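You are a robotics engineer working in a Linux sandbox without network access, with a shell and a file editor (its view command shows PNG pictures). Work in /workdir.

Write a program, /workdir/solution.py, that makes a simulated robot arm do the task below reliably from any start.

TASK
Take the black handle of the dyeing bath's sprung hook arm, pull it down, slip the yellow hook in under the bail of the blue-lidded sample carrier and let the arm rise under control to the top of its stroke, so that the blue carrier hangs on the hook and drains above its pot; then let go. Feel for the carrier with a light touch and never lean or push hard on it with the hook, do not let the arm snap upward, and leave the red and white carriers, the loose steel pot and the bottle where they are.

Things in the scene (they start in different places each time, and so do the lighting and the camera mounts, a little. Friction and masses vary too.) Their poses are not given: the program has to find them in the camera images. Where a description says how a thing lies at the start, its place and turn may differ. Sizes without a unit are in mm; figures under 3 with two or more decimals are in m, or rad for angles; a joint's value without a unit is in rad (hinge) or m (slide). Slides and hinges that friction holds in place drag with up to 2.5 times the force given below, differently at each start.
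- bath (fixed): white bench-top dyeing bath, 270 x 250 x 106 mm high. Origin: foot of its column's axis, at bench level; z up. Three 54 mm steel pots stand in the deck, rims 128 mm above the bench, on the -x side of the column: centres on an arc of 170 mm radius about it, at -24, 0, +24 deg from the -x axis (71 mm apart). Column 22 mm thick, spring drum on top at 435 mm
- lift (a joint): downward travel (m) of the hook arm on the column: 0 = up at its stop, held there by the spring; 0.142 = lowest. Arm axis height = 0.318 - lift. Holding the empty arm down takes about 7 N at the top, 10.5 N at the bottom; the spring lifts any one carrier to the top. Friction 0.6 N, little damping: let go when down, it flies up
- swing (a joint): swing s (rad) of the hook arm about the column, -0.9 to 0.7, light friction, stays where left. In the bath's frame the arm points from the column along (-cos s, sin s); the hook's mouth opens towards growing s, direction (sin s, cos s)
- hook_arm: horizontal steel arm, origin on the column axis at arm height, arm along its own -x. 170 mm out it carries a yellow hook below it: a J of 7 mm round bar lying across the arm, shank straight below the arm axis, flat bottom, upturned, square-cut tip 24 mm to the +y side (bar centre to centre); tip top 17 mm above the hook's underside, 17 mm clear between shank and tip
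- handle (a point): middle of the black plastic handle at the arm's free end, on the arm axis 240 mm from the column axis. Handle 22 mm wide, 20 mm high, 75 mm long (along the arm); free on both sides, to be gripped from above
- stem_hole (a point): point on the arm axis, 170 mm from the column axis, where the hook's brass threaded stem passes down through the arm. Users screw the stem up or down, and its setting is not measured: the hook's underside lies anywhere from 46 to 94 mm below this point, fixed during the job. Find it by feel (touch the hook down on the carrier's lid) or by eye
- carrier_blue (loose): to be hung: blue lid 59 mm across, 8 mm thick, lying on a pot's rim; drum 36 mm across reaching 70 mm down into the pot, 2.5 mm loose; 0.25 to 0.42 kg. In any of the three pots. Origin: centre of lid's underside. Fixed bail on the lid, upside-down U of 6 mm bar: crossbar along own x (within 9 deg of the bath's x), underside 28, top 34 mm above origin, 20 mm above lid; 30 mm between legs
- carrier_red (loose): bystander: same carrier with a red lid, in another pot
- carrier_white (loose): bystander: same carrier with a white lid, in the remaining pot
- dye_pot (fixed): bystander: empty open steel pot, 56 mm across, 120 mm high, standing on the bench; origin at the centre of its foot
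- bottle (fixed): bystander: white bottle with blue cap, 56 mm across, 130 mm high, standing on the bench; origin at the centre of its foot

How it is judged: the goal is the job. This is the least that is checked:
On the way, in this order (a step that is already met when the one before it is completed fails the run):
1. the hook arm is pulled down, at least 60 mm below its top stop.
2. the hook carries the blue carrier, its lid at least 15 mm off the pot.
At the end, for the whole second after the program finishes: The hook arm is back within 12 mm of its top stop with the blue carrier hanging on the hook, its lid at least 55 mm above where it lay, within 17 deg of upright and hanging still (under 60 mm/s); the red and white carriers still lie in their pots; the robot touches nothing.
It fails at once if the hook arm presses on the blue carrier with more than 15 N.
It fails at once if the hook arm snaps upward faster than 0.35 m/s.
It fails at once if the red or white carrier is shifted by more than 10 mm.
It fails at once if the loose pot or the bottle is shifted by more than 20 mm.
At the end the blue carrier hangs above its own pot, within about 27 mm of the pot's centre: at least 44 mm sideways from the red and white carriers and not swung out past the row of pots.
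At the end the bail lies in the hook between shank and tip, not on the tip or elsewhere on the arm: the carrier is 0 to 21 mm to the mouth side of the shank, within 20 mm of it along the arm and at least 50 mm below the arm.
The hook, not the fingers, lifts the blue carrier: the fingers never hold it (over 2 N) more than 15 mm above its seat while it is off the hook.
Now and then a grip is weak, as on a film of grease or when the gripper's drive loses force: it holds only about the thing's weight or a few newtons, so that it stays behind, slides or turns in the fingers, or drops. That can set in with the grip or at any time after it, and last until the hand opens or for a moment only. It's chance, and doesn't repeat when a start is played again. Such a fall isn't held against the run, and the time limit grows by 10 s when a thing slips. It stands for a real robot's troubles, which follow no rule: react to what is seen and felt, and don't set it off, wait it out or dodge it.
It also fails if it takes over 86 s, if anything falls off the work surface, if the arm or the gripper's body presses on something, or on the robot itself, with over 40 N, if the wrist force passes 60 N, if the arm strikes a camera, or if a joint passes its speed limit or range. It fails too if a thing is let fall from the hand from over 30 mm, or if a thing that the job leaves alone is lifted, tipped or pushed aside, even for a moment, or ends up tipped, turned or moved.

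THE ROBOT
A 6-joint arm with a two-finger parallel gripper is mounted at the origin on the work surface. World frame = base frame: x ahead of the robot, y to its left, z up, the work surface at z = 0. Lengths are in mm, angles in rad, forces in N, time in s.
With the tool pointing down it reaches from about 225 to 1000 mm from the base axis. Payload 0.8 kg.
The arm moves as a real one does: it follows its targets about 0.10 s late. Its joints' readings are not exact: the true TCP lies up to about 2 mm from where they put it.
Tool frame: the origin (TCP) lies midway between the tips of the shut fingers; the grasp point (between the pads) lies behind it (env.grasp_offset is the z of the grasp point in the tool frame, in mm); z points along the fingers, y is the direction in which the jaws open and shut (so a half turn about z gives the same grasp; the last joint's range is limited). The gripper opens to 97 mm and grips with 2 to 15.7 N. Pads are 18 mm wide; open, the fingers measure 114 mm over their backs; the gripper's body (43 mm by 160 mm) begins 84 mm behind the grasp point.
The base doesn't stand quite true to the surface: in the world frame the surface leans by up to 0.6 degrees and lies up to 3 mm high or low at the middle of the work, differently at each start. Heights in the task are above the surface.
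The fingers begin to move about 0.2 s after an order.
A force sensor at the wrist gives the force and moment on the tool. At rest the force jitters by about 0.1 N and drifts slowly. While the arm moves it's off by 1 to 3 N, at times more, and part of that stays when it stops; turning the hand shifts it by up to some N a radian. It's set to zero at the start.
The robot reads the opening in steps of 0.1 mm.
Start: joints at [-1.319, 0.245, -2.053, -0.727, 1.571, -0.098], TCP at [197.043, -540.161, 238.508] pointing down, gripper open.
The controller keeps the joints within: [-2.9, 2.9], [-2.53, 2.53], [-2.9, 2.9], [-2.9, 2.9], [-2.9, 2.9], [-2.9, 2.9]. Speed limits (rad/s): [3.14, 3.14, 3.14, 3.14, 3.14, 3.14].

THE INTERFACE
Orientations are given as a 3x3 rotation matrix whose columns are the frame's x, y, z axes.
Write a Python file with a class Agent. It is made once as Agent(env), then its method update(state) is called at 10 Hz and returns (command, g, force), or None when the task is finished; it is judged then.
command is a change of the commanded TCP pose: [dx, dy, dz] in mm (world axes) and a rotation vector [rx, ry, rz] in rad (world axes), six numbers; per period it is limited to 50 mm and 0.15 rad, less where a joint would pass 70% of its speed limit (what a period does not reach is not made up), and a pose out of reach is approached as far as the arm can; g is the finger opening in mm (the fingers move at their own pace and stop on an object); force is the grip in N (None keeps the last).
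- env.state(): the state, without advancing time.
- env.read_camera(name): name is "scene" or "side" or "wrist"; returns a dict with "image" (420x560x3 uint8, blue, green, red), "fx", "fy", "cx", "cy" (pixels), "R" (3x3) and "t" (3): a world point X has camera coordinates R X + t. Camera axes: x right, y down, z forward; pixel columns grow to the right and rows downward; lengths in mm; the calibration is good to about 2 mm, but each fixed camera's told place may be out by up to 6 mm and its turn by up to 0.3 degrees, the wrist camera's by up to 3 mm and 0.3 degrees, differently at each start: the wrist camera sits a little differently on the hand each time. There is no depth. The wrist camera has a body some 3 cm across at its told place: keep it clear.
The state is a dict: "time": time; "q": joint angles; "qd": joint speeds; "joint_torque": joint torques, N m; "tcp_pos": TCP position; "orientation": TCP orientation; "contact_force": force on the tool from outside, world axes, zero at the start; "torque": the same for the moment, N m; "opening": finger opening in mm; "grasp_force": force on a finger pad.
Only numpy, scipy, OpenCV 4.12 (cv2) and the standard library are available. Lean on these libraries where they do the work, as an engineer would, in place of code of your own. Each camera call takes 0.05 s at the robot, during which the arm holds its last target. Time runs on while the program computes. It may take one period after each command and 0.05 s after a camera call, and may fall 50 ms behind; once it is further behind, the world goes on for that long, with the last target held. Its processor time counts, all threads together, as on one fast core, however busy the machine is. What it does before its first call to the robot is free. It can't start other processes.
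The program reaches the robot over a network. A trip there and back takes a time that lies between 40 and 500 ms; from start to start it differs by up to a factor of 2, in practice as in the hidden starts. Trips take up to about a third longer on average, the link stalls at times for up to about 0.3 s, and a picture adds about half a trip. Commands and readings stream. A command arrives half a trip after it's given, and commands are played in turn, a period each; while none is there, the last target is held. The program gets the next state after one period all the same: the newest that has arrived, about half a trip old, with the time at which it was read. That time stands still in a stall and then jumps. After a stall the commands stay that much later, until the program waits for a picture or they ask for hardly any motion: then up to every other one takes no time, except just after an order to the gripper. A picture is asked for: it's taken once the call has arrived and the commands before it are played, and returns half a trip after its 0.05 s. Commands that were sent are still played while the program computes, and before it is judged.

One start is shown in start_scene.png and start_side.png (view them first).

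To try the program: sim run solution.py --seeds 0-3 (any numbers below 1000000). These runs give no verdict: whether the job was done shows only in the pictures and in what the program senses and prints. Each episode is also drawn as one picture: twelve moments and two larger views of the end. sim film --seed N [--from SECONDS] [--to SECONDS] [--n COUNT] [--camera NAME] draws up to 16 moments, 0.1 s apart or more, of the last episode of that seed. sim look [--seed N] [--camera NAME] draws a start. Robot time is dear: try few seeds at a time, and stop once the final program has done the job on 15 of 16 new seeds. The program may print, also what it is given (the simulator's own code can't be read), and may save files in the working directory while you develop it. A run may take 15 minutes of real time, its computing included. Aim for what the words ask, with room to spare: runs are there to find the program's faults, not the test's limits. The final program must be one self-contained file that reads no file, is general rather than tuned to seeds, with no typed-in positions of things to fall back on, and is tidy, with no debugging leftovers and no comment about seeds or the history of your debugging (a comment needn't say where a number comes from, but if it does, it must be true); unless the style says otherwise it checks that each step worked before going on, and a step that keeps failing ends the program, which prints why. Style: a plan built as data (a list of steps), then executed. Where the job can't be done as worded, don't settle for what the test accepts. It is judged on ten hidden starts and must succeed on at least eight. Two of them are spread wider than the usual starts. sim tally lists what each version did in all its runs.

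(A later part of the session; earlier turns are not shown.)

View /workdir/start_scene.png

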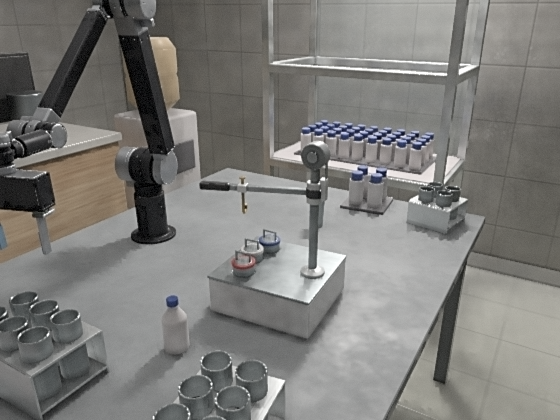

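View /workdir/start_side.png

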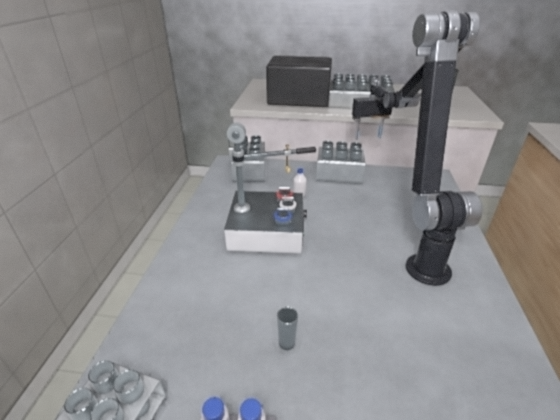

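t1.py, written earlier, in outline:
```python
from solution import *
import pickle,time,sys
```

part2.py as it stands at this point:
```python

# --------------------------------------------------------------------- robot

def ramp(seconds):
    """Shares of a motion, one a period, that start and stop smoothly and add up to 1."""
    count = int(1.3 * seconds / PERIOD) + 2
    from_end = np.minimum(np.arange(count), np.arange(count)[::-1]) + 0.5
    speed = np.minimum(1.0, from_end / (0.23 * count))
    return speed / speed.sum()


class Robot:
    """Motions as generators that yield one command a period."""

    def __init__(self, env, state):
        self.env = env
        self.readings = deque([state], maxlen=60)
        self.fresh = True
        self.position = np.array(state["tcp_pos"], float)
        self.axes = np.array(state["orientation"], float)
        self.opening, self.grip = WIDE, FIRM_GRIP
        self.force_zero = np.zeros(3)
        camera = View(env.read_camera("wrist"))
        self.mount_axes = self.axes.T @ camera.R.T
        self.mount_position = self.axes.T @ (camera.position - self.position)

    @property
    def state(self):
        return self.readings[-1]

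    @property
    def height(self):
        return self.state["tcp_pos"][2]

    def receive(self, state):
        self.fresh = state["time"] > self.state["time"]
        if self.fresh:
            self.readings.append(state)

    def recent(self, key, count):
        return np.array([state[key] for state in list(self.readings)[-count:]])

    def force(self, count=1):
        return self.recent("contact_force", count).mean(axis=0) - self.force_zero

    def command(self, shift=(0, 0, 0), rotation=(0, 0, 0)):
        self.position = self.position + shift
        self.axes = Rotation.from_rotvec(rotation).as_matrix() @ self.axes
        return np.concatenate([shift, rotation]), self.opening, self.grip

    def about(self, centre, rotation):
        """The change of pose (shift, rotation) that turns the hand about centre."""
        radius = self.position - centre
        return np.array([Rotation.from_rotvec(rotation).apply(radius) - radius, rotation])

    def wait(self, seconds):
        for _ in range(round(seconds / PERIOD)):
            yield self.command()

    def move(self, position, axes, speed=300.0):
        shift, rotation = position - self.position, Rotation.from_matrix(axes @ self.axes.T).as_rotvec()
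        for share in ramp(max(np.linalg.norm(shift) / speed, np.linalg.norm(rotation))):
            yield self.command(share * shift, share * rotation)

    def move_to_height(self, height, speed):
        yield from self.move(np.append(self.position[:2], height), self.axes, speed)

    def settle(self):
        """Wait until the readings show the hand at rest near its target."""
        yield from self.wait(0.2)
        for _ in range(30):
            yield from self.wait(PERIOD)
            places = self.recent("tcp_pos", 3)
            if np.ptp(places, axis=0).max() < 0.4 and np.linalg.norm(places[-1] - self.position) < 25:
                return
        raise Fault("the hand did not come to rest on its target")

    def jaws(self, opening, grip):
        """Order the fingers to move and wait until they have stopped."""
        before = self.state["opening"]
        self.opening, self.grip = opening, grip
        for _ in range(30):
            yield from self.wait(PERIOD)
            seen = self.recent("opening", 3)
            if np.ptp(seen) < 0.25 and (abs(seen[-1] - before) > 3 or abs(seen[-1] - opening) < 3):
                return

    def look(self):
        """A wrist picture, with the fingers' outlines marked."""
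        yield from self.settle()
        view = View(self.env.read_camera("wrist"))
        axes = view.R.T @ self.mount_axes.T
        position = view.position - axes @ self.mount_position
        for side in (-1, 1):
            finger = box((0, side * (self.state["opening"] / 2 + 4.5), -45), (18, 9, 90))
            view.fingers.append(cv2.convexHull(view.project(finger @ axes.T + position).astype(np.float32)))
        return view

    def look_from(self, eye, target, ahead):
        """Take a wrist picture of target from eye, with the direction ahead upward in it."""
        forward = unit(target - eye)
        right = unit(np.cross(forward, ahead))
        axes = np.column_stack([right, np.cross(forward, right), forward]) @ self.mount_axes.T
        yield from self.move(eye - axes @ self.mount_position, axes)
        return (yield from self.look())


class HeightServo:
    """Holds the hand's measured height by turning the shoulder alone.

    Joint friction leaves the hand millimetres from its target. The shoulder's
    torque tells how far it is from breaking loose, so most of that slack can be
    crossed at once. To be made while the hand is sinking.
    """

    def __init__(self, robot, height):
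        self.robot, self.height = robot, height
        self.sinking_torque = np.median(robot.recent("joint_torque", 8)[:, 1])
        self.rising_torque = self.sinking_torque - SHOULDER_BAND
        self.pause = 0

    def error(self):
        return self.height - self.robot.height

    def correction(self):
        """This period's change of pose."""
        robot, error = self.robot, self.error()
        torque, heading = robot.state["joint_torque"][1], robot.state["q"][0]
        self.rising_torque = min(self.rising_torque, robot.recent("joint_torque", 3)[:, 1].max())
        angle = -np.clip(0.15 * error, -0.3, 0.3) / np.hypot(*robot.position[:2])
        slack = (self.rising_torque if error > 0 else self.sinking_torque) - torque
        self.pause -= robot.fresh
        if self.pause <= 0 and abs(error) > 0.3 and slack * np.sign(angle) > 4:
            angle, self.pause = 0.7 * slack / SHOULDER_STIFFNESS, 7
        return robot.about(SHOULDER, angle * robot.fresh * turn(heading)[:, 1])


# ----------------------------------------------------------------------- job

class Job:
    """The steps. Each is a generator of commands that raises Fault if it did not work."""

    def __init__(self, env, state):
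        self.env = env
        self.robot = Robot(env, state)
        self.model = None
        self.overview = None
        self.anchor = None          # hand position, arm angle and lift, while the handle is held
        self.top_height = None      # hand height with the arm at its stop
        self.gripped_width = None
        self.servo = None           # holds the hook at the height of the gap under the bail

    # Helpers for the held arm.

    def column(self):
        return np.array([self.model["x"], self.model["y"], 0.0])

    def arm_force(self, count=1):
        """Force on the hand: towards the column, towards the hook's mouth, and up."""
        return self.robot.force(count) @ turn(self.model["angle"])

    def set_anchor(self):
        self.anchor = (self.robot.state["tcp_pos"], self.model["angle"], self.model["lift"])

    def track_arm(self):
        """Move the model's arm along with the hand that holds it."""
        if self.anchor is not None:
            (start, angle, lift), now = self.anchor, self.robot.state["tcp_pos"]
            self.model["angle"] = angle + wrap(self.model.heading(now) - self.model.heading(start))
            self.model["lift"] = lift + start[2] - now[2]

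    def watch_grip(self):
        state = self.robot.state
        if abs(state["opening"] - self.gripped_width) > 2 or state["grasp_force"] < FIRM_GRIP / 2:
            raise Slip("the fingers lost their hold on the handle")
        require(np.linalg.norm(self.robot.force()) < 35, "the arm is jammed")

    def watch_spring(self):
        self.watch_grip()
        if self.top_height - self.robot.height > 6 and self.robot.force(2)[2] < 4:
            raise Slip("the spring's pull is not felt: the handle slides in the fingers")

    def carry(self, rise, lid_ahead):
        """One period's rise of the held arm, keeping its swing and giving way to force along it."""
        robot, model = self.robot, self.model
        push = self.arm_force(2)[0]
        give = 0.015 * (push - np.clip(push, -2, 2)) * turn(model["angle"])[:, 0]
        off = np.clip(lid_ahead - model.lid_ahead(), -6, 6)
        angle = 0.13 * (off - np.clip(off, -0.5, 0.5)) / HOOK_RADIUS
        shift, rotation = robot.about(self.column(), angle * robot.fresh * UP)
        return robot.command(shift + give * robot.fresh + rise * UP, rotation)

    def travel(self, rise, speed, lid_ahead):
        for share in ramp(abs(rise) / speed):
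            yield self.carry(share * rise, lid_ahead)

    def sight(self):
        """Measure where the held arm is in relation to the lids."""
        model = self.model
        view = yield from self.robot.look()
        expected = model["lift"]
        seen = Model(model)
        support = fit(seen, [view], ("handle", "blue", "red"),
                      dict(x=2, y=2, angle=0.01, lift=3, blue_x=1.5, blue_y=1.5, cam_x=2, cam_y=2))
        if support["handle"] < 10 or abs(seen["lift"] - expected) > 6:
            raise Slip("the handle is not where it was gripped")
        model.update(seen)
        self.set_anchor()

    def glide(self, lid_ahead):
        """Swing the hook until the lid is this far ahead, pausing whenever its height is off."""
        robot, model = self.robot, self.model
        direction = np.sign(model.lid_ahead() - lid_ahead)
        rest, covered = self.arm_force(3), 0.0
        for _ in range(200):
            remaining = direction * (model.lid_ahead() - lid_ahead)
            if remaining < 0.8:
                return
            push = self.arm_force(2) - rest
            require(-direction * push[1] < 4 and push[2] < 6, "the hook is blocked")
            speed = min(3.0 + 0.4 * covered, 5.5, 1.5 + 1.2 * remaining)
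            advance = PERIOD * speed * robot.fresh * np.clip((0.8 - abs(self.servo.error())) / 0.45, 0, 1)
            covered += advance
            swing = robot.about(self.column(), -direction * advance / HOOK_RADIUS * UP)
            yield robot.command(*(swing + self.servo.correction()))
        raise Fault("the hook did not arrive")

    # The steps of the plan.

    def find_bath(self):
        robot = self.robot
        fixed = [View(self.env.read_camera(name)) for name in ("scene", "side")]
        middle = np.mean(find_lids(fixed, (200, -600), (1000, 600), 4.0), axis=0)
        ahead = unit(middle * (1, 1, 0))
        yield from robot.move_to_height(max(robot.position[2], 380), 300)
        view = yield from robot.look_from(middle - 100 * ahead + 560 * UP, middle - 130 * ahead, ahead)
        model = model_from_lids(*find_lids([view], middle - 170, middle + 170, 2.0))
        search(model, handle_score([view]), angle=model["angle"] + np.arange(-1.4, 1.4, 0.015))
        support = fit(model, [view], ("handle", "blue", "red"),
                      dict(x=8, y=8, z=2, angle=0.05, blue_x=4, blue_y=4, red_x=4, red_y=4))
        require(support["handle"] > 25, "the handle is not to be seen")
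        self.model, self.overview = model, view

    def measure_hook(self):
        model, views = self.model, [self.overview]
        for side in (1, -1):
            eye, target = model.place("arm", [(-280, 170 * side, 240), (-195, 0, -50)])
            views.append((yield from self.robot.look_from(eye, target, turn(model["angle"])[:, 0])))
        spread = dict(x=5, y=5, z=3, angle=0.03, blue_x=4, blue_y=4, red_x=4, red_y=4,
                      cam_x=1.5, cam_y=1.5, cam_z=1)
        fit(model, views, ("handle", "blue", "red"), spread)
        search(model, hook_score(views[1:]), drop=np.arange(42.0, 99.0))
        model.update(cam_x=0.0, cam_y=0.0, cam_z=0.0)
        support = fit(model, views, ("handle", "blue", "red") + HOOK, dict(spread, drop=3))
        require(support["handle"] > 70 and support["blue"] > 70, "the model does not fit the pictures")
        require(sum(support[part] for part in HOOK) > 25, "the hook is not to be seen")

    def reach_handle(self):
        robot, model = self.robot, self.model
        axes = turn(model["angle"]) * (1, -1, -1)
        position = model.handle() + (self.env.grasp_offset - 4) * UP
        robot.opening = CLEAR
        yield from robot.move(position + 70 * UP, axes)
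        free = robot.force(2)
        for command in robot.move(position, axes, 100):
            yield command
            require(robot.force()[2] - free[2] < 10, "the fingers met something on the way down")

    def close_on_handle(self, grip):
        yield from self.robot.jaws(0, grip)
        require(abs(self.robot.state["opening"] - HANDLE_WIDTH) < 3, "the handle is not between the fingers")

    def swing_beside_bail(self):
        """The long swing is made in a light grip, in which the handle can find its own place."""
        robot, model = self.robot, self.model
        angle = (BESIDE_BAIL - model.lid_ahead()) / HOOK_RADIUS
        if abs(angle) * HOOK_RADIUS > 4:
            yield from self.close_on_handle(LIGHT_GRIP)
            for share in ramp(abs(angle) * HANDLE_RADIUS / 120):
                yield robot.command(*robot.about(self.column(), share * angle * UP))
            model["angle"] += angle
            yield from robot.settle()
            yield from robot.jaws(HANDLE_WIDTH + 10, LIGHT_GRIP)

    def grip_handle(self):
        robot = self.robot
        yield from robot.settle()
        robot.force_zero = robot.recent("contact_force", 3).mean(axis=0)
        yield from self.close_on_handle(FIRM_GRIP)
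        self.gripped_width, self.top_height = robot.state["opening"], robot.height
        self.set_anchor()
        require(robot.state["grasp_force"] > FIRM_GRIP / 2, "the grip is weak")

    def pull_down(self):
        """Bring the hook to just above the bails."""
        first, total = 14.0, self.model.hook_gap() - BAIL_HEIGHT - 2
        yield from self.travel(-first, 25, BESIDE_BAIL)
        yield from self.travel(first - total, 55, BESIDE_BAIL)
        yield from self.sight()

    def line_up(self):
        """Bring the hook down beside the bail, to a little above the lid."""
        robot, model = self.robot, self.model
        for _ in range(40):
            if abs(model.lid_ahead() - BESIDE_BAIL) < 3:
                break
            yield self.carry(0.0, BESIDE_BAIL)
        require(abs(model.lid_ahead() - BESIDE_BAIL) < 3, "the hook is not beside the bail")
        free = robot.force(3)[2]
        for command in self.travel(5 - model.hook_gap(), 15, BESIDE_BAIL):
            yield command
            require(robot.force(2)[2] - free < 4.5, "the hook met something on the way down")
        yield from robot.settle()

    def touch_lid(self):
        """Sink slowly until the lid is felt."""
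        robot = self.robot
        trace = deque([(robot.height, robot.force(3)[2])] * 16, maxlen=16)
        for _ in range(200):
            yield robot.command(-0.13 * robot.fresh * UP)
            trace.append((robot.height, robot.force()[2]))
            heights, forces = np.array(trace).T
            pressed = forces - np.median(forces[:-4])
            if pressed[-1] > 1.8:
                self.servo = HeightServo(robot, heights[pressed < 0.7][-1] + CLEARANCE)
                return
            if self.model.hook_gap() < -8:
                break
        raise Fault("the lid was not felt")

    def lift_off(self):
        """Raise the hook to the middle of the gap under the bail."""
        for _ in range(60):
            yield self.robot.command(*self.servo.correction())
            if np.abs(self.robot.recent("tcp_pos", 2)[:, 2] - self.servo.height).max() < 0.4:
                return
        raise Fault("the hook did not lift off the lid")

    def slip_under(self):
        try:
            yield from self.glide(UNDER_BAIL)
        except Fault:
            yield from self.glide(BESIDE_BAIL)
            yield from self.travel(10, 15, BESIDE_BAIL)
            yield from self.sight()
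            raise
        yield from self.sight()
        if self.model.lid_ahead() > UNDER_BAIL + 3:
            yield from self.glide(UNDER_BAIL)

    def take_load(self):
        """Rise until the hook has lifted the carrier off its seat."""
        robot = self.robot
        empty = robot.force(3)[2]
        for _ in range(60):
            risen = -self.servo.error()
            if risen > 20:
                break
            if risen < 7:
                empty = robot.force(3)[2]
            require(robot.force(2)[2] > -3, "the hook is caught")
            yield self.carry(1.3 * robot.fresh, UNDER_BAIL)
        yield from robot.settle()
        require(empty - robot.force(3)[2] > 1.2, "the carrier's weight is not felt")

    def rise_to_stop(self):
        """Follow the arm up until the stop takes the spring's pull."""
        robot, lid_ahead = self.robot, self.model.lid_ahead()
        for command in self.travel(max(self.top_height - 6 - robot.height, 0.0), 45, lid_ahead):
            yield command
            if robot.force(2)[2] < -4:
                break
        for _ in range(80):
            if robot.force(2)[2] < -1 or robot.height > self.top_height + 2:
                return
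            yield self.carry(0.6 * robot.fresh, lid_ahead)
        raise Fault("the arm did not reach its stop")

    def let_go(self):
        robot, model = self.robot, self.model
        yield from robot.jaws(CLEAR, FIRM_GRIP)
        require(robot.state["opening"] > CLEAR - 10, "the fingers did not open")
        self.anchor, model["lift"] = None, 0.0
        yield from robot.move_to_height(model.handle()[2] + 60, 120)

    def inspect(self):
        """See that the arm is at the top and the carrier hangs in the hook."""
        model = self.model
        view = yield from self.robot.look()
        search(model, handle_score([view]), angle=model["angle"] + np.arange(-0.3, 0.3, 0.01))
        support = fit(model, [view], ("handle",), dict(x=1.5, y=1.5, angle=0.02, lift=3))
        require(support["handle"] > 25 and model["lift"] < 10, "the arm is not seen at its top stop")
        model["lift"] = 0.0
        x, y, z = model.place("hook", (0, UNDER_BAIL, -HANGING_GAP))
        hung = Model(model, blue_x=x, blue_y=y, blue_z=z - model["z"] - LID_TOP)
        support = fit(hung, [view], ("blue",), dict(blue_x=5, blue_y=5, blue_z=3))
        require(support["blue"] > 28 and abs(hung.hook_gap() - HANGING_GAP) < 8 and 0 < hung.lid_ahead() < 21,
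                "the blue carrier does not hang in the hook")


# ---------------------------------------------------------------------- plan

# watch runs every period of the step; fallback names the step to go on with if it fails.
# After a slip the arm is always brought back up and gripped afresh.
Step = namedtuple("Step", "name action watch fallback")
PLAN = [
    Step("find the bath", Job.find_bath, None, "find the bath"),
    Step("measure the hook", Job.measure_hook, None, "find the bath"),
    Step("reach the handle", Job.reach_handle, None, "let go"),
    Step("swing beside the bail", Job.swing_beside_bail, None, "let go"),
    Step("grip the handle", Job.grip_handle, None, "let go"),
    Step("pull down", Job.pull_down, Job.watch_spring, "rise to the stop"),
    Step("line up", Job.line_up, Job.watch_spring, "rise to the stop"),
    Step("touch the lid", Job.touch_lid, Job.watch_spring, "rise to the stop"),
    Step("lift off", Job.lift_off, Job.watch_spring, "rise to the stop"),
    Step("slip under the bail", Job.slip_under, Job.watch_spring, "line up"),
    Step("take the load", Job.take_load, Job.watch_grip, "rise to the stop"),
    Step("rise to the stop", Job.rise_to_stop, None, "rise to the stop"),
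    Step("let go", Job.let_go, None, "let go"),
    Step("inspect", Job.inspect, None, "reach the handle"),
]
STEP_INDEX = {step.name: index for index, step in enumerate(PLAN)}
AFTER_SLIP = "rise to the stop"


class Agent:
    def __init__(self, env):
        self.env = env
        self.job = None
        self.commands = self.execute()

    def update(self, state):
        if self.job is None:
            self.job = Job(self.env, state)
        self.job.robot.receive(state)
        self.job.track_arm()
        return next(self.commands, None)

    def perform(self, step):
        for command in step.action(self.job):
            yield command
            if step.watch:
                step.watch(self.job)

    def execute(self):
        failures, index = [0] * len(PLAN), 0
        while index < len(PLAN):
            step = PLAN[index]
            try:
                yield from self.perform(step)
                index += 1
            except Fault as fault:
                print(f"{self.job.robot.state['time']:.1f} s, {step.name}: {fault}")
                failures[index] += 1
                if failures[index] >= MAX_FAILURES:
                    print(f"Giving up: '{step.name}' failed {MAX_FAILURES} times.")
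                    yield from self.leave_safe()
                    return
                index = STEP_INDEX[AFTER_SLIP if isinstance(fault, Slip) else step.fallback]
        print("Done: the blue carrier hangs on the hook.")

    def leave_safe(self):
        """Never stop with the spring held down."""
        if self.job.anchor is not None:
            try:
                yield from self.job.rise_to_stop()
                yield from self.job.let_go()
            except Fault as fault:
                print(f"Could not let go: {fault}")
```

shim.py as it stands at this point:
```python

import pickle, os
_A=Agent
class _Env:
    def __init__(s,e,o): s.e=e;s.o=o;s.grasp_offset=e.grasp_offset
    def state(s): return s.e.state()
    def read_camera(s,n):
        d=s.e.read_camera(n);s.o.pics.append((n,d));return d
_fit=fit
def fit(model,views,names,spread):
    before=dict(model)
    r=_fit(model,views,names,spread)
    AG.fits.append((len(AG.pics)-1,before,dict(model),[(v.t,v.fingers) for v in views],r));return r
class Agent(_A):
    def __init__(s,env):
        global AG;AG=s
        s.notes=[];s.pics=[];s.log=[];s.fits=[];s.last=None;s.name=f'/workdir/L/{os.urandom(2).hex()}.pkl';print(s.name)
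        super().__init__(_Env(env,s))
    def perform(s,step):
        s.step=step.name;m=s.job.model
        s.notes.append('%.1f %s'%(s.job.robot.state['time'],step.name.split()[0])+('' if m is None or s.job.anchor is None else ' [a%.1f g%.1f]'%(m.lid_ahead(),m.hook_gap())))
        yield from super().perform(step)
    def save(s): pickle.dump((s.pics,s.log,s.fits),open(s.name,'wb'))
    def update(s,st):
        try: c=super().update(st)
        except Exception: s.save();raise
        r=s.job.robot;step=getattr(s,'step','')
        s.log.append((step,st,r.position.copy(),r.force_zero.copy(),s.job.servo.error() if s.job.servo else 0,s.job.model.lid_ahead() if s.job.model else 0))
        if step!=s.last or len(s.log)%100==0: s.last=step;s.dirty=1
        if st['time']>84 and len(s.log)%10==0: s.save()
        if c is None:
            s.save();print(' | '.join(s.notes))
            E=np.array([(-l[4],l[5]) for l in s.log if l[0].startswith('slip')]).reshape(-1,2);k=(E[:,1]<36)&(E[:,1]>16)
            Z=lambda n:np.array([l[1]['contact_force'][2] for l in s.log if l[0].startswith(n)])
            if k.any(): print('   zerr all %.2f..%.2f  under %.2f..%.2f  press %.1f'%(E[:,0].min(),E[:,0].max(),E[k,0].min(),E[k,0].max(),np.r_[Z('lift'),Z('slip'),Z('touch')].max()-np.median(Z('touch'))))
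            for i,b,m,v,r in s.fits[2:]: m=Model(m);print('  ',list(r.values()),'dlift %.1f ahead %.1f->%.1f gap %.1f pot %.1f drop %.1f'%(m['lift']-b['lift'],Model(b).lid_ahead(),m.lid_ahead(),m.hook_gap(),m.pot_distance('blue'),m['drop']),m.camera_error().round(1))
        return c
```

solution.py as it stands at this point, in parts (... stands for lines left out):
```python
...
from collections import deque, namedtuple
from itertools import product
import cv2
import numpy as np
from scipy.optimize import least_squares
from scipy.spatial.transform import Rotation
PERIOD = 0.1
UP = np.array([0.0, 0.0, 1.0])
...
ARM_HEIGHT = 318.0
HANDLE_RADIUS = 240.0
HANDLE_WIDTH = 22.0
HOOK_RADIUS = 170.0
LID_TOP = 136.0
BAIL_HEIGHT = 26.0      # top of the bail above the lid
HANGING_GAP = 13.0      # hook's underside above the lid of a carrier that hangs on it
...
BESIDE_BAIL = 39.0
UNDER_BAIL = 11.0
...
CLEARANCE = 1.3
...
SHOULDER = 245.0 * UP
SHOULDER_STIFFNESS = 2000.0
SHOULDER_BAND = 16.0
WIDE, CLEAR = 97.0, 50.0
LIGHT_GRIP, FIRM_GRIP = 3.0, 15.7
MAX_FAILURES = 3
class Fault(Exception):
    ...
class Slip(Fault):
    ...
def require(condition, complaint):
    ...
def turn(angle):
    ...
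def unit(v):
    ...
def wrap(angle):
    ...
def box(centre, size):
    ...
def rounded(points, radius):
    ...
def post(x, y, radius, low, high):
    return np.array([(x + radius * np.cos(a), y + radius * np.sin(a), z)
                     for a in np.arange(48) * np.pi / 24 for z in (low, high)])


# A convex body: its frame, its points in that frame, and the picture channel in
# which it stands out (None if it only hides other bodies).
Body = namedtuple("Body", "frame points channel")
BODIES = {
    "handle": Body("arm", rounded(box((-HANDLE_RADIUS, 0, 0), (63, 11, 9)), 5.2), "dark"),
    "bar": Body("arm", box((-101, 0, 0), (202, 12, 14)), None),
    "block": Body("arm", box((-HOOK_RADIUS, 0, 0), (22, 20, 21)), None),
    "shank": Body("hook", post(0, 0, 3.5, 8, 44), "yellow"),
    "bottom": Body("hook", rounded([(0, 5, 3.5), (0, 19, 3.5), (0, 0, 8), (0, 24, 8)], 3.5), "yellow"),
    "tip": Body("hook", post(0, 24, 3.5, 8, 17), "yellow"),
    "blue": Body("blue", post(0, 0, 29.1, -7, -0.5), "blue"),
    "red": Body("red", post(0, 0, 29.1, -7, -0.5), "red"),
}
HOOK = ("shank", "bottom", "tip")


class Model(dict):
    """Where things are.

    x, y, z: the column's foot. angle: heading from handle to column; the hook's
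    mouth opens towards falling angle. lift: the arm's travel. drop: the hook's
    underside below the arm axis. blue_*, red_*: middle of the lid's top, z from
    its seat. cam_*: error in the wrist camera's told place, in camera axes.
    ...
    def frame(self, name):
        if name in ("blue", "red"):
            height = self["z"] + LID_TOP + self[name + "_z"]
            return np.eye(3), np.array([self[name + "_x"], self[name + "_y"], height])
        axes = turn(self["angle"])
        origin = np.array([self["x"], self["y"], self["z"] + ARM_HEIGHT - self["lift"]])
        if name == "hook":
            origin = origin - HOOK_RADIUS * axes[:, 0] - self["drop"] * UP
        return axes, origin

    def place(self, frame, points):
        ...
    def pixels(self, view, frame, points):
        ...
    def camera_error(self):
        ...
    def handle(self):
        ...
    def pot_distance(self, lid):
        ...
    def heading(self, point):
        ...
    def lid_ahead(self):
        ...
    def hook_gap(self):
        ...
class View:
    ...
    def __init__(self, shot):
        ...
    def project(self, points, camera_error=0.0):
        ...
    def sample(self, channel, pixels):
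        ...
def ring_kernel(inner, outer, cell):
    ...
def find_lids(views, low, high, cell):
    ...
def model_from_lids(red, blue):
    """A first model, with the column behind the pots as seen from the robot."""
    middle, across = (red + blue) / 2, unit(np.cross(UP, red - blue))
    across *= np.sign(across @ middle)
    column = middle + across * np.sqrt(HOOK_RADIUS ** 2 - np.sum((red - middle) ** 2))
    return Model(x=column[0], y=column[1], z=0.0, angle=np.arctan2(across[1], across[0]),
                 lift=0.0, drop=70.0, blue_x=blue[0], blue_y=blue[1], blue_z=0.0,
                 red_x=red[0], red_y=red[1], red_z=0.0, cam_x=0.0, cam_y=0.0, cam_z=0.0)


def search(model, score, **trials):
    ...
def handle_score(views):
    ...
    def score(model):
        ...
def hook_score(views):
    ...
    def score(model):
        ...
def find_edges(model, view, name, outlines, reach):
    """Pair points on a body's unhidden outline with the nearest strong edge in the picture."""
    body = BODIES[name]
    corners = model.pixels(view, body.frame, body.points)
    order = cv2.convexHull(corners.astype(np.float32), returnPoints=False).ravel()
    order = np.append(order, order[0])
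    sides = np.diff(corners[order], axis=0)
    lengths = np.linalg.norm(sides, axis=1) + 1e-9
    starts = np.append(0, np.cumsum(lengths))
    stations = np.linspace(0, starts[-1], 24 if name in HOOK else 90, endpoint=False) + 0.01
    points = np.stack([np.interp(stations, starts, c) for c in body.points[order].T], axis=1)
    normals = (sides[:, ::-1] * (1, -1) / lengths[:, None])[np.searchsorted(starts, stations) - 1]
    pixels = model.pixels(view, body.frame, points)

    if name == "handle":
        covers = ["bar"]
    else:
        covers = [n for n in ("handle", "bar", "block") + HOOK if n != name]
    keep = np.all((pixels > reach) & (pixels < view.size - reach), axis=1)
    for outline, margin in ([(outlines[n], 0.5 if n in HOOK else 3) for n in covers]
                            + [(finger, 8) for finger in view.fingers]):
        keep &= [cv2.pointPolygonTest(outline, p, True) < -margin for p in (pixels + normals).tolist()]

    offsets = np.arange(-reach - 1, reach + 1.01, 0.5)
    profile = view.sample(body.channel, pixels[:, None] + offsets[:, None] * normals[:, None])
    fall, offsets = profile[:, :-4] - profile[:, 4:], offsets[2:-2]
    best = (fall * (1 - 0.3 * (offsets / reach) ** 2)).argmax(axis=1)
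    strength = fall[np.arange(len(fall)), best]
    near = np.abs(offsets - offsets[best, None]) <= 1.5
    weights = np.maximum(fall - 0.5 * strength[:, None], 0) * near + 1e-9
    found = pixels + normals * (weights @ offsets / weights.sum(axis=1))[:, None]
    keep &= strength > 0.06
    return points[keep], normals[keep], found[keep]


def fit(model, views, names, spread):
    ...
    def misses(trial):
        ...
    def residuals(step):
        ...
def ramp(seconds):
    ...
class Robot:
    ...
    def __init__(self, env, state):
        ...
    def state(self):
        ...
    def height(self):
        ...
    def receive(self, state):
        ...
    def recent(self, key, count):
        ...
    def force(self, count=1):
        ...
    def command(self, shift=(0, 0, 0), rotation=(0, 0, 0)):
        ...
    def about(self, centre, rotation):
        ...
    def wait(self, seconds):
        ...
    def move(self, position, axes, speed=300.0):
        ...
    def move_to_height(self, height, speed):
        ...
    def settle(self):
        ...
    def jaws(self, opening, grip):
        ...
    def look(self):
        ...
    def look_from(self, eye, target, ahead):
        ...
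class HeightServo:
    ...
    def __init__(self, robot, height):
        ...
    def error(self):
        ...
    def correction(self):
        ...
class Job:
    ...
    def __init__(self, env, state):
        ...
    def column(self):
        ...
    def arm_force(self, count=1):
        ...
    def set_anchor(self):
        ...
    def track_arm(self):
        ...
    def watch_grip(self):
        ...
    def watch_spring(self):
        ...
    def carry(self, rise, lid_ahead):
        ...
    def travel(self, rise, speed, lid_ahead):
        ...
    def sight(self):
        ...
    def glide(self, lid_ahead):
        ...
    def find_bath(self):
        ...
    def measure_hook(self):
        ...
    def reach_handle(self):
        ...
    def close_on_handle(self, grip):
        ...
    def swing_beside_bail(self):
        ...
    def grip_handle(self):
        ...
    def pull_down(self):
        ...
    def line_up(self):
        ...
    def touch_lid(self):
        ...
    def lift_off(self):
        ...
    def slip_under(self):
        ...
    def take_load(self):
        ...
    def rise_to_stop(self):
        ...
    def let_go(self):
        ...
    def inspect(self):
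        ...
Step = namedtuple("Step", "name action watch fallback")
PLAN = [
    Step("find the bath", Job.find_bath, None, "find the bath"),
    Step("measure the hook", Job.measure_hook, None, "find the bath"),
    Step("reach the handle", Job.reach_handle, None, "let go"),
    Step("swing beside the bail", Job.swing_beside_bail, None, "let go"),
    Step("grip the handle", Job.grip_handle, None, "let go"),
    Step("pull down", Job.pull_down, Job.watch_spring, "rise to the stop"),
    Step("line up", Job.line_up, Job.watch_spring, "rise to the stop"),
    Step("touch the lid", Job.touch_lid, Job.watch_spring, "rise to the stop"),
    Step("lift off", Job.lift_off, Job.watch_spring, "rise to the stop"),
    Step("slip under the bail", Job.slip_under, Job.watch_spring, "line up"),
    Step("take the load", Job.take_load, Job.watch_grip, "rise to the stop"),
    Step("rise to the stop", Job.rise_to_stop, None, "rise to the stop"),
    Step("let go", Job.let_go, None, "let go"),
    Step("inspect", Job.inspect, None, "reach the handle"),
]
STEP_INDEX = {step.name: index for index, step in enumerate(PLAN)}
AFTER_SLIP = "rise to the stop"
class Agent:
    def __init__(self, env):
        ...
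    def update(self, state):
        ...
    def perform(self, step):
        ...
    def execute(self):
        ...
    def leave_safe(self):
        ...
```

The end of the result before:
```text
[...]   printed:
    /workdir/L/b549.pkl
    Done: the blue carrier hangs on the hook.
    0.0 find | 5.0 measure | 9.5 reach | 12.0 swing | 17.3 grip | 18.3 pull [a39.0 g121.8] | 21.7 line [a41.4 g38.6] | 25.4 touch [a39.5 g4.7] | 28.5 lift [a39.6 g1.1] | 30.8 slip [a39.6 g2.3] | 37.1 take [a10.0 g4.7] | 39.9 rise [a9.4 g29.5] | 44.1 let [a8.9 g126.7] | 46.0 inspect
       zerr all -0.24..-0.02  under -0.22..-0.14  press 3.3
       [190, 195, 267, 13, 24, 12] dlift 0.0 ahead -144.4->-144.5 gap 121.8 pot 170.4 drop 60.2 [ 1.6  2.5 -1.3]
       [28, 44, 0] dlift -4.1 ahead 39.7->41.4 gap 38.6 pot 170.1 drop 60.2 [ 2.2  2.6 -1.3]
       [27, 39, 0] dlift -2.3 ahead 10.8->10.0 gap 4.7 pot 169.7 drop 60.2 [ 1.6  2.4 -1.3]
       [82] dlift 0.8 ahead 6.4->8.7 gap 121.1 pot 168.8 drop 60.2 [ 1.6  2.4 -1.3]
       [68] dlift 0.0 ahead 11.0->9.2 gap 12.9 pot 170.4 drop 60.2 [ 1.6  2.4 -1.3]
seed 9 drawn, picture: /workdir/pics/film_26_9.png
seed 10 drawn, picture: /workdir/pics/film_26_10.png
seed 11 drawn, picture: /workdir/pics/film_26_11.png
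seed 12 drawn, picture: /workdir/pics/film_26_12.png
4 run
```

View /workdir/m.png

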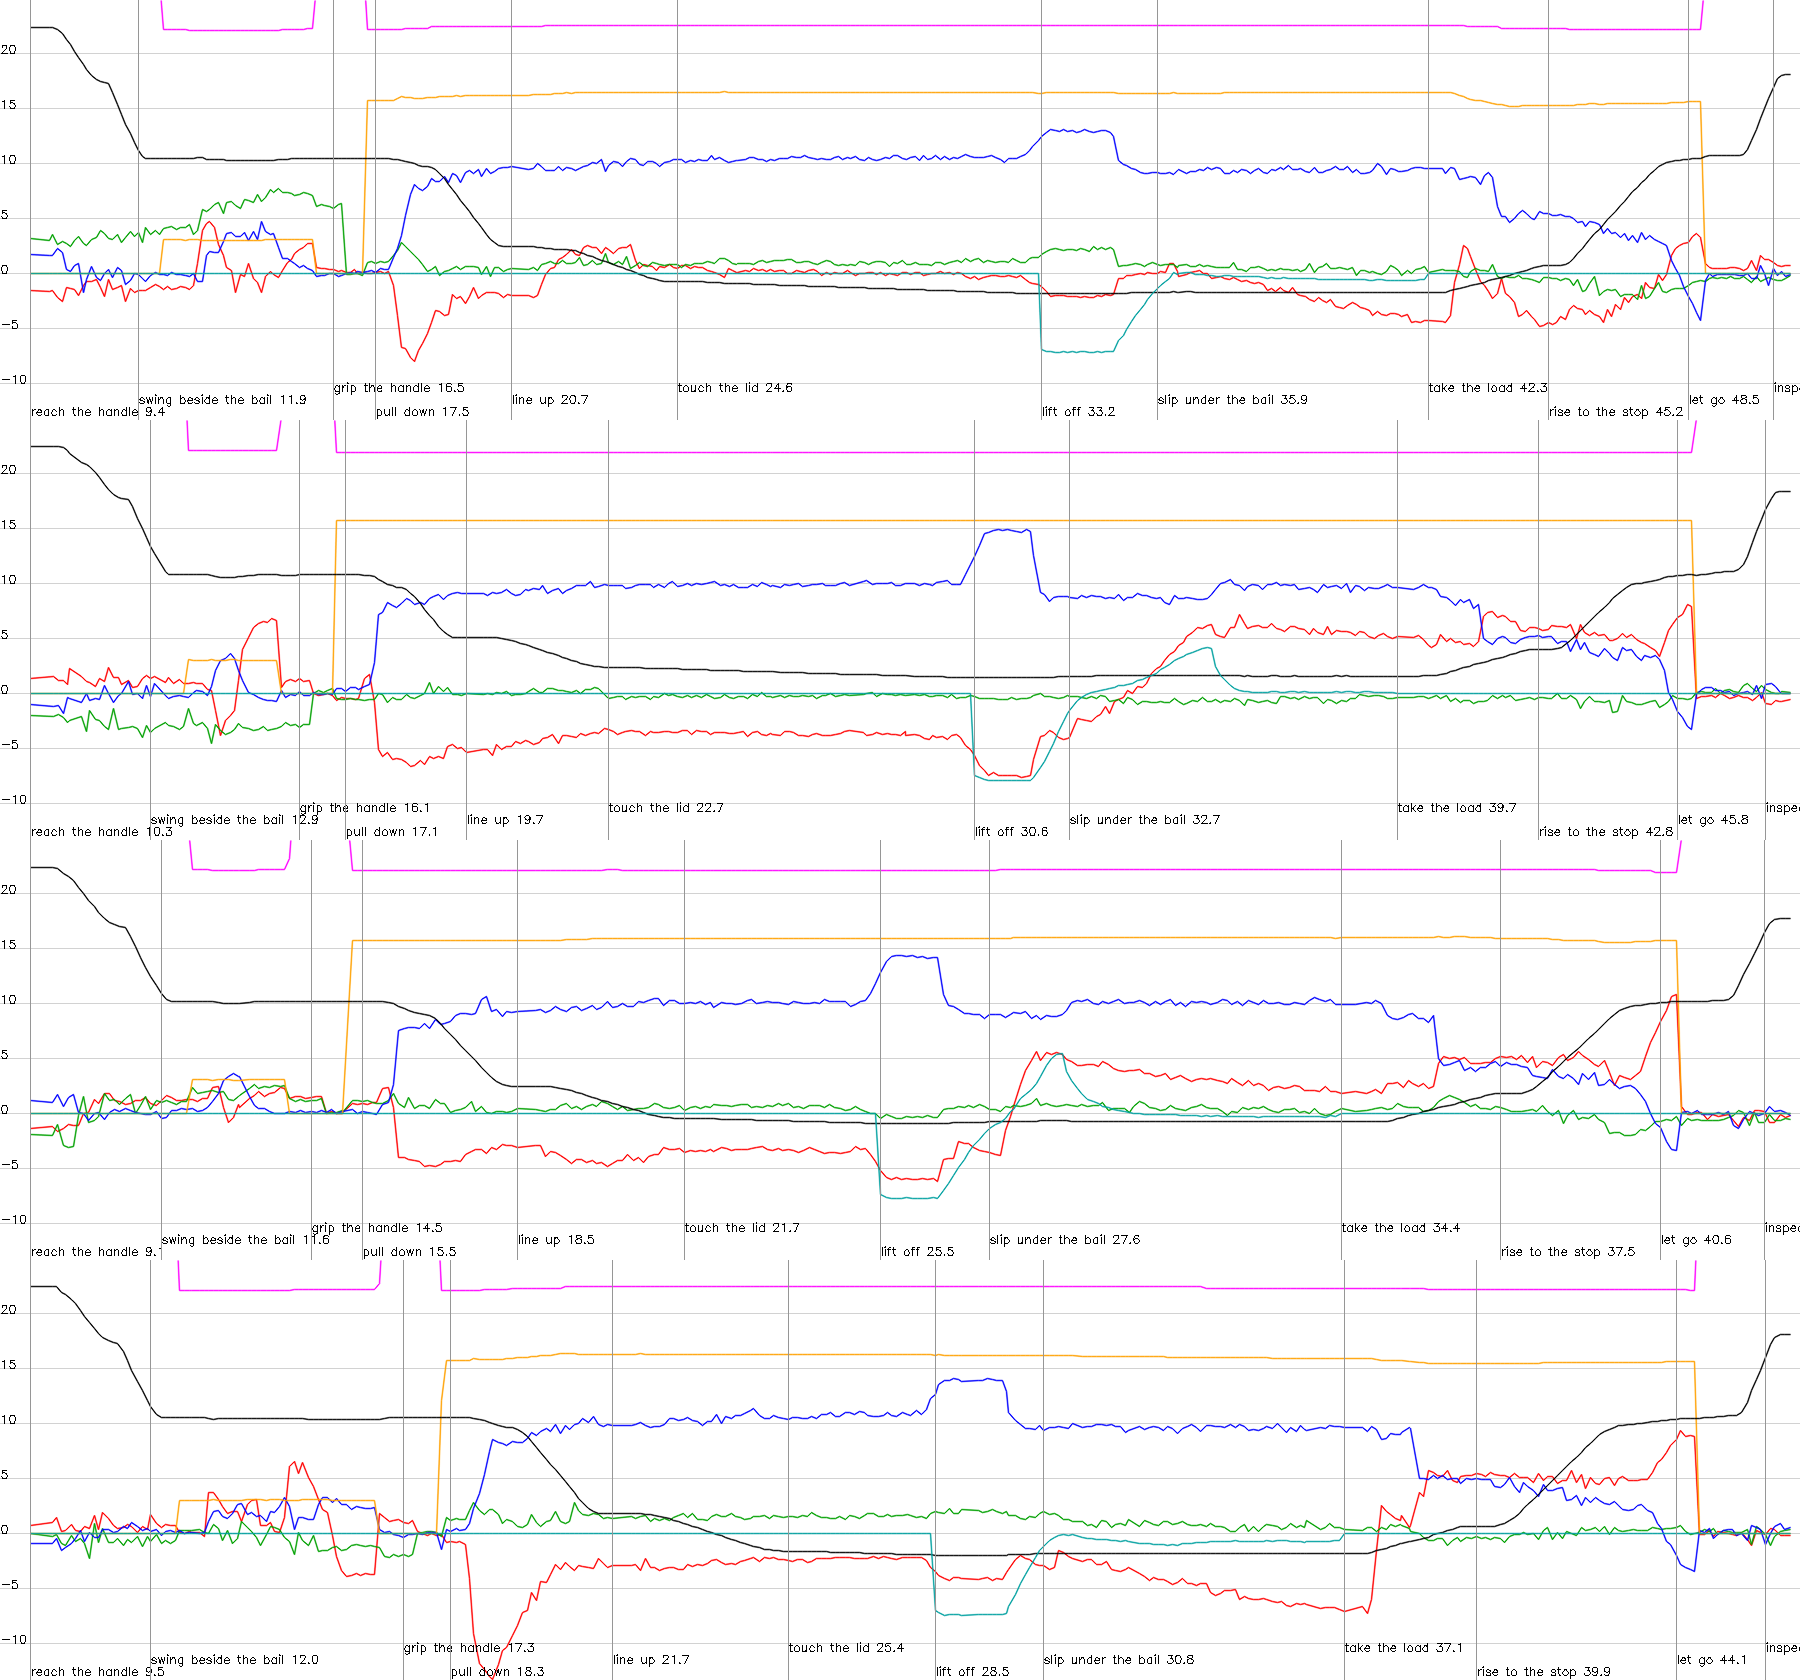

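```bash
cd /workdir; cat > hk.py <<'E'
from t1 import *
import glob,os
def truth(log):
    T=[l for l in log if l[0].startswith('lift')];R=[l for l in log if l[0].startswith('rise')]
    if not T or not R or len(T[0])<5: return None
    zl=T[-1][1]['tcp_pos'][2]+T[-1][4]-1.3
    F=np.array([l[1]['contact_force'][2]-l[3][2] for l in R]);z=np.array([l[1]['tcp_pos'][2] for l in R])
    k=np.nonzero(F>1.5)[0][-1];g=[l for l in log if l[0].startswith('pull')][0][1]['tcp_pos'][2]
    return 182-(z[k]-zl),182-(g-zl)
if __name__=='__main__':
  out=[]
  for n in sys.argv[1:]:
    pics,log,fits=pickle.load(open(f'L/{n}.pkl','rb'));m=Model(fits[2][2]);print(n,m['drop'],truth(log),fits[2][1]['drop'],m['z'])
    row=[]
    for j in (4,5):
        v=View(pics[j][1]);c=(m.pixels(v,'hook',(0,10,15))*7).astype(int);im=draw(m,pics[j][1],v,7)
        raw=cv2.resize(pics[j][1]['image'],None,fx=7,fy=7,interpolation=cv2.INTER_CUBIC)
        row+=[x[c[1]-170:c[1]+170,c[0]-240:c[0]+240] for x in (raw,im)]
    out.append(np.hstack(row))
  cv2.imwrite('m.png',np.vstack(out))
E
python3 hk.py eba9 73df a095 b549
```

View /workdir/m.png

```text
eba9 66.28573891548594 (np.float64(62.54442161135066), np.float64(59.38659862524494)) 69.0 1.1795704256132573
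73df 93.99665248926091 (np.float64(91.16939154496848), np.float64(88.84702409969142)) 97.0 4.091618334713143
a095 73.72850521664635 (np.float64(74.6631487067065), np.float64(71.47142646369392)) 75.0 -1.6621057335762297
b549 60.17817905506868 (np.float64(60.836324650649715), np.float64(57.292698337739864)) 64.0 1.7441991854030436
```

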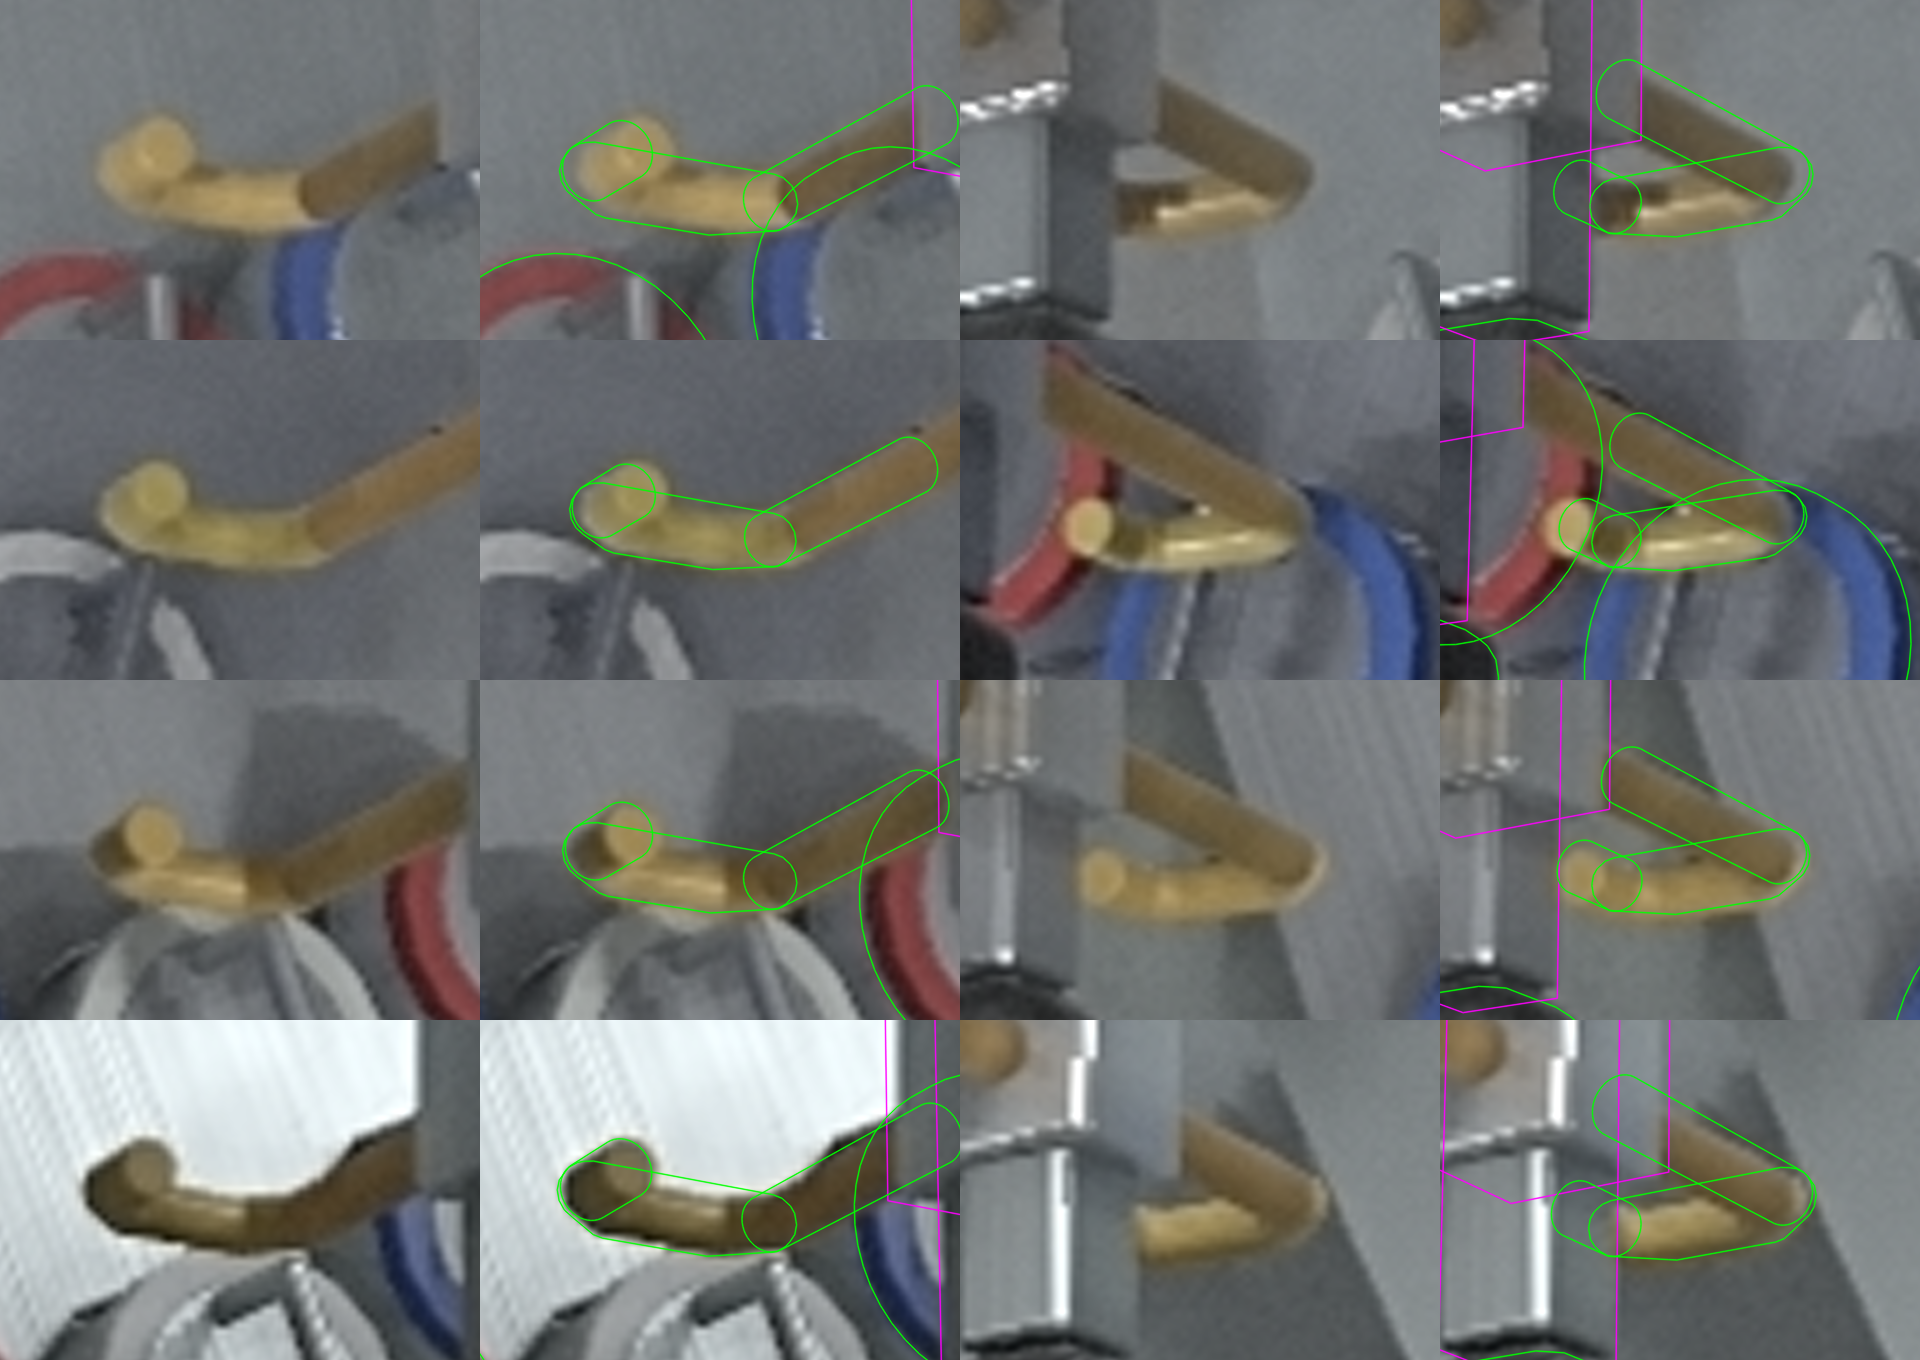

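```bash
cd /workdir; python3 - <<'E'
s=open('part1.py').read()
a=s.index('    "bottom": Body');b=s.index('    "tip": Body')
s=s[:a]+'''    "heel": Body("hook", rounded([(0, 0, 8), (0, 5, 3.5)], 3.5), "yellow"),
    "bottom": Body("hook", rounded([(0, 5, 3.5), (0, 19, 3.5)], 3.5), "yellow"),
    "toe": Body("hook", rounded([(0, 19, 3.5), (0, 24, 8)], 3.5), "yellow"),
'''+s[b:]
s=s.replace('HOOK = ("shank", "bottom", "tip")','HOOK = ("shank", "heel", "bottom", "toe", "tip")')
s=s.replace('origin - HOOK_RADIUS * axes[:, 0] - self["drop"] * UP','origin + axes @ (self["hook_x"] - HOOK_RADIUS, self["hook_y"], -self["drop"])')
s=s.replace('lift=0.0, drop=70.0, blue_x=blue[0], blue_y=blue[1], blue_z=0.0,','lift=0.0, drop=70.0, hook_x=0.0, hook_y=0.0,\n                 blue_x=blue[0], blue_y=blue[1], blue_z=0.0,')
s=s.replace('24 if name in HOOK else 90','40 if name in HOOK else 90')
s=s.replace('''underside below the arm axis. blue_*, red_*: middle of the lid's top, z from
    its seat. cam_*: error in the wrist camera's told place, in camera axes.''','''underside below the arm axis. hook_*: the shank's offset from its nominal place.
    blue_*, red_*: middle of the lid's top, z from its seat. cam_*: error in the
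    wrist camera's told place, in camera axes.''')
open('part1.py','w').write(s)
E
cat part1.py part2.py > solution.py; cat > hk2.py <<'E'
from hk import *
for n in sys.argv[1:]:
    pics,log,fits=pickle.load(open(f'L/{n}.pkl','rb'));V=[]
    for t,f in fits[2][3]:
        j=[k for k,p in enumerate(pics) if np.allclose(p[1]['t'],t)][-1];v=View(pics[j][1]);v.fingers=f;V.append(v)
    sp=dict(x=5,y=5,z=3,angle=.03,blue_x=4,blue_y=4,red_x=4,red_y=4,cam_x=1.5,cam_y=1.5,cam_z=1)
    o=[]
    for d0 in (-5,0,3):
        m=Model(fits[1][2],hook_x=0,hook_y=0);search(m,hook_score(V[1:]),drop=np.arange(42.,99));m['drop']+=d0
        r=fit(m,V[1:],HOOK,dict(drop=4,hook_x=1.5,hook_y=1));o.append((m['drop'],m['hook_x'],m['hook_y'],sum(r.values())))
    print(n,np.round(truth(log),1),round(fits[2][2]['drop'],1),np.round(o,1).tolist())
E
python3 hk2.py eba9 73df a095 b549
```

```text
eba9 [62.5 59.4] 66.3 [[60.1, -2.2, 0.5, 160.0], [60.3, -2.2, 0.5, 161.0], [60.4, -2.2, 0.5, 160.0]]
73df [91.2 88.8] 94.0 [[88.1, -3.4, -0.8, 218.0], [88.2, -3.4, -0.8, 219.0], [88.3, -3.3, -0.8, 217.0]]
a095 [74.7 71.5] 73.7 [[69.9, -2.2, 0.9, 192.0], [70.2, -2.2, 0.9, 195.0], [70.2, -2.1, 0.9, 195.0]]
b549 [60.8 57.3] 60.2 [[56.5, -1.5, 0.8, 159.0], [56.6, -1.4, 0.8, 159.0], [56.8, -1.4, 0.8, 159.0]]
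```

```bash
cd /workdir; python3 - <<'E'
import pickle,numpy as np
for n in 'eba9 73df a095 b549'.split():
    pics,log,fits=pickle.load(open(f'L/{n}.pkl','rb'))
    print(n,' '.join('%.1f:%.1f'%(-l[4],l[1]['contact_force'][2]-l[3][2]) for l in log if l[0].startswith('take') and 5<-l[4]<17))
    print('   ',' '.join('%.2f:%.1f'%(-l[4],l[1]['contact_force'][2]-l[3][2]) for l in log if l[0].startswith('lift')))
s=open('part2.py').read()
s=s.replace('''        model.update(seen)
''','''        model.update(seen, lift=expected)
''').replace("> 6:\n            raise Slip(\"the handle is not","> 7:\n            raise Slip(\"the handle is not")
a=s.index('        spread = dict(x=5');b=s.index('    def reach_handle')
s=s[:a]+'''        support = fit(model, views, ("handle", "blue", "red"),
                      dict(x=5, y=5, z=3, angle=0.03, blue_x=4, blue_y=4, red_x=4, red_y=4,
                           cam_x=1.5, cam_y=1.5, cam_z=1))
        require(support["handle"] > 70 and support["blue"] > 70, "the model does not fit the pictures")
        search(model, hook_score(views[1:]), drop=np.arange(42.0, 99.0))
        support = fit(model, views[1:], HOOK, dict(drop=4, hook_x=1.5, hook_y=1))
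        require(sum(support.values()) > 50, "the hook is not to be seen")

'''+s[b:]
open('part2.py','w').write(s)
s=open('shim.py').read()
s=s.replace("m.camera_error().round(1))","m.camera_error().round(1),round(m['hook_x'],1))")
open('shim.py','w').write(s)
E
```

```text
eba9 5.5:8.8 6.9:8.7 8.0:8.1 9.0:8.9 10.2:9.1 11.2:8.7 12.4:6.0 13.0:5.1 14.0:5.1 15.2:4.6 16.4:5.0
    -1.39:12.4 -1.43:12.8 -1.44:13.0 -1.44:12.9 -1.44:12.8 -1.43:13.0 -1.44:12.8 -1.42:12.9 -1.44:12.7 -1.43:12.8 -1.43:13.0 -1.44:12.8 -1.44:12.7 -1.43:12.8 -1.44:12.9 -1.43:12.9 -1.43:12.7 -1.42:12.3 -1.23:10.2 -1.14:9.8 -1.02:9.8 -0.89:9.5 -0.77:9.4 -0.67:9.1 -0.58:9.1 -0.49:9.0 -0.38:9.1
73df 5.3:8.0 6.5:8.5 7.5:8.2 9.0:8.6 10.1:7.7 11.6:8.1 12.6:5.0 13.5:4.7 14.8:4.5 16.0:5.0
    -1.50:12.4 -1.54:13.3 -1.57:14.5 -1.58:14.5 -1.59:14.7 -1.59:14.8 -1.59:14.7 -1.58:14.8 -1.58:14.7 -1.59:14.6 -1.60:14.5 -1.59:14.8 -1.59:14.6 -1.53:12.5 -1.36:9.1 -1.25:8.9 -1.07:8.3 -0.91:8.7 -0.70:8.7 -0.52:8.7 -0.37:8.7
a095 5.3:9.0 6.4:9.1 7.7:8.6 8.9:8.7 10.3:8.2 11.5:8.8 12.6:5.0 13.4:4.3 14.7:4.4 15.9:4.6
    -1.49:12.7 -1.53:13.7 -1.55:14.2 -1.56:14.2 -1.55:14.2 -1.55:14.2 -1.56:14.2 -1.55:14.1 -1.56:14.2 -1.55:14.0 -1.54:14.1 -1.55:14.1 -1.40:10.7 -1.28:9.8 -1.14:9.7 -1.00:9.3 -0.85:9.0 -0.72:9.0 -0.60:9.0 -0.48:8.9 -0.36:8.6
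b549 6.1:9.0 7.4:9.0 8.6:9.0 9.1:9.2 11.0:9.6 11.1:9.5 12.4:5.0 13.4:5.0 14.9:5.0 16.9:5.3
    -1.41:12.5 -1.45:13.4 -1.49:13.8 -1.49:13.8 -1.47:14.0 -1.48:13.8 -1.49:13.7 -1.49:13.7 -1.49:13.7 -1.48:13.8 -1.48:13.8 -1.48:14.0 -1.49:13.9 -1.48:13.7 -1.48:13.8 -1.46:12.7 -1.33:10.9 -1.12:10.2 -0.93:9.8 -0.76:9.5 -0.62:9.4 -0.45:9.4 -0.33:9.7
```

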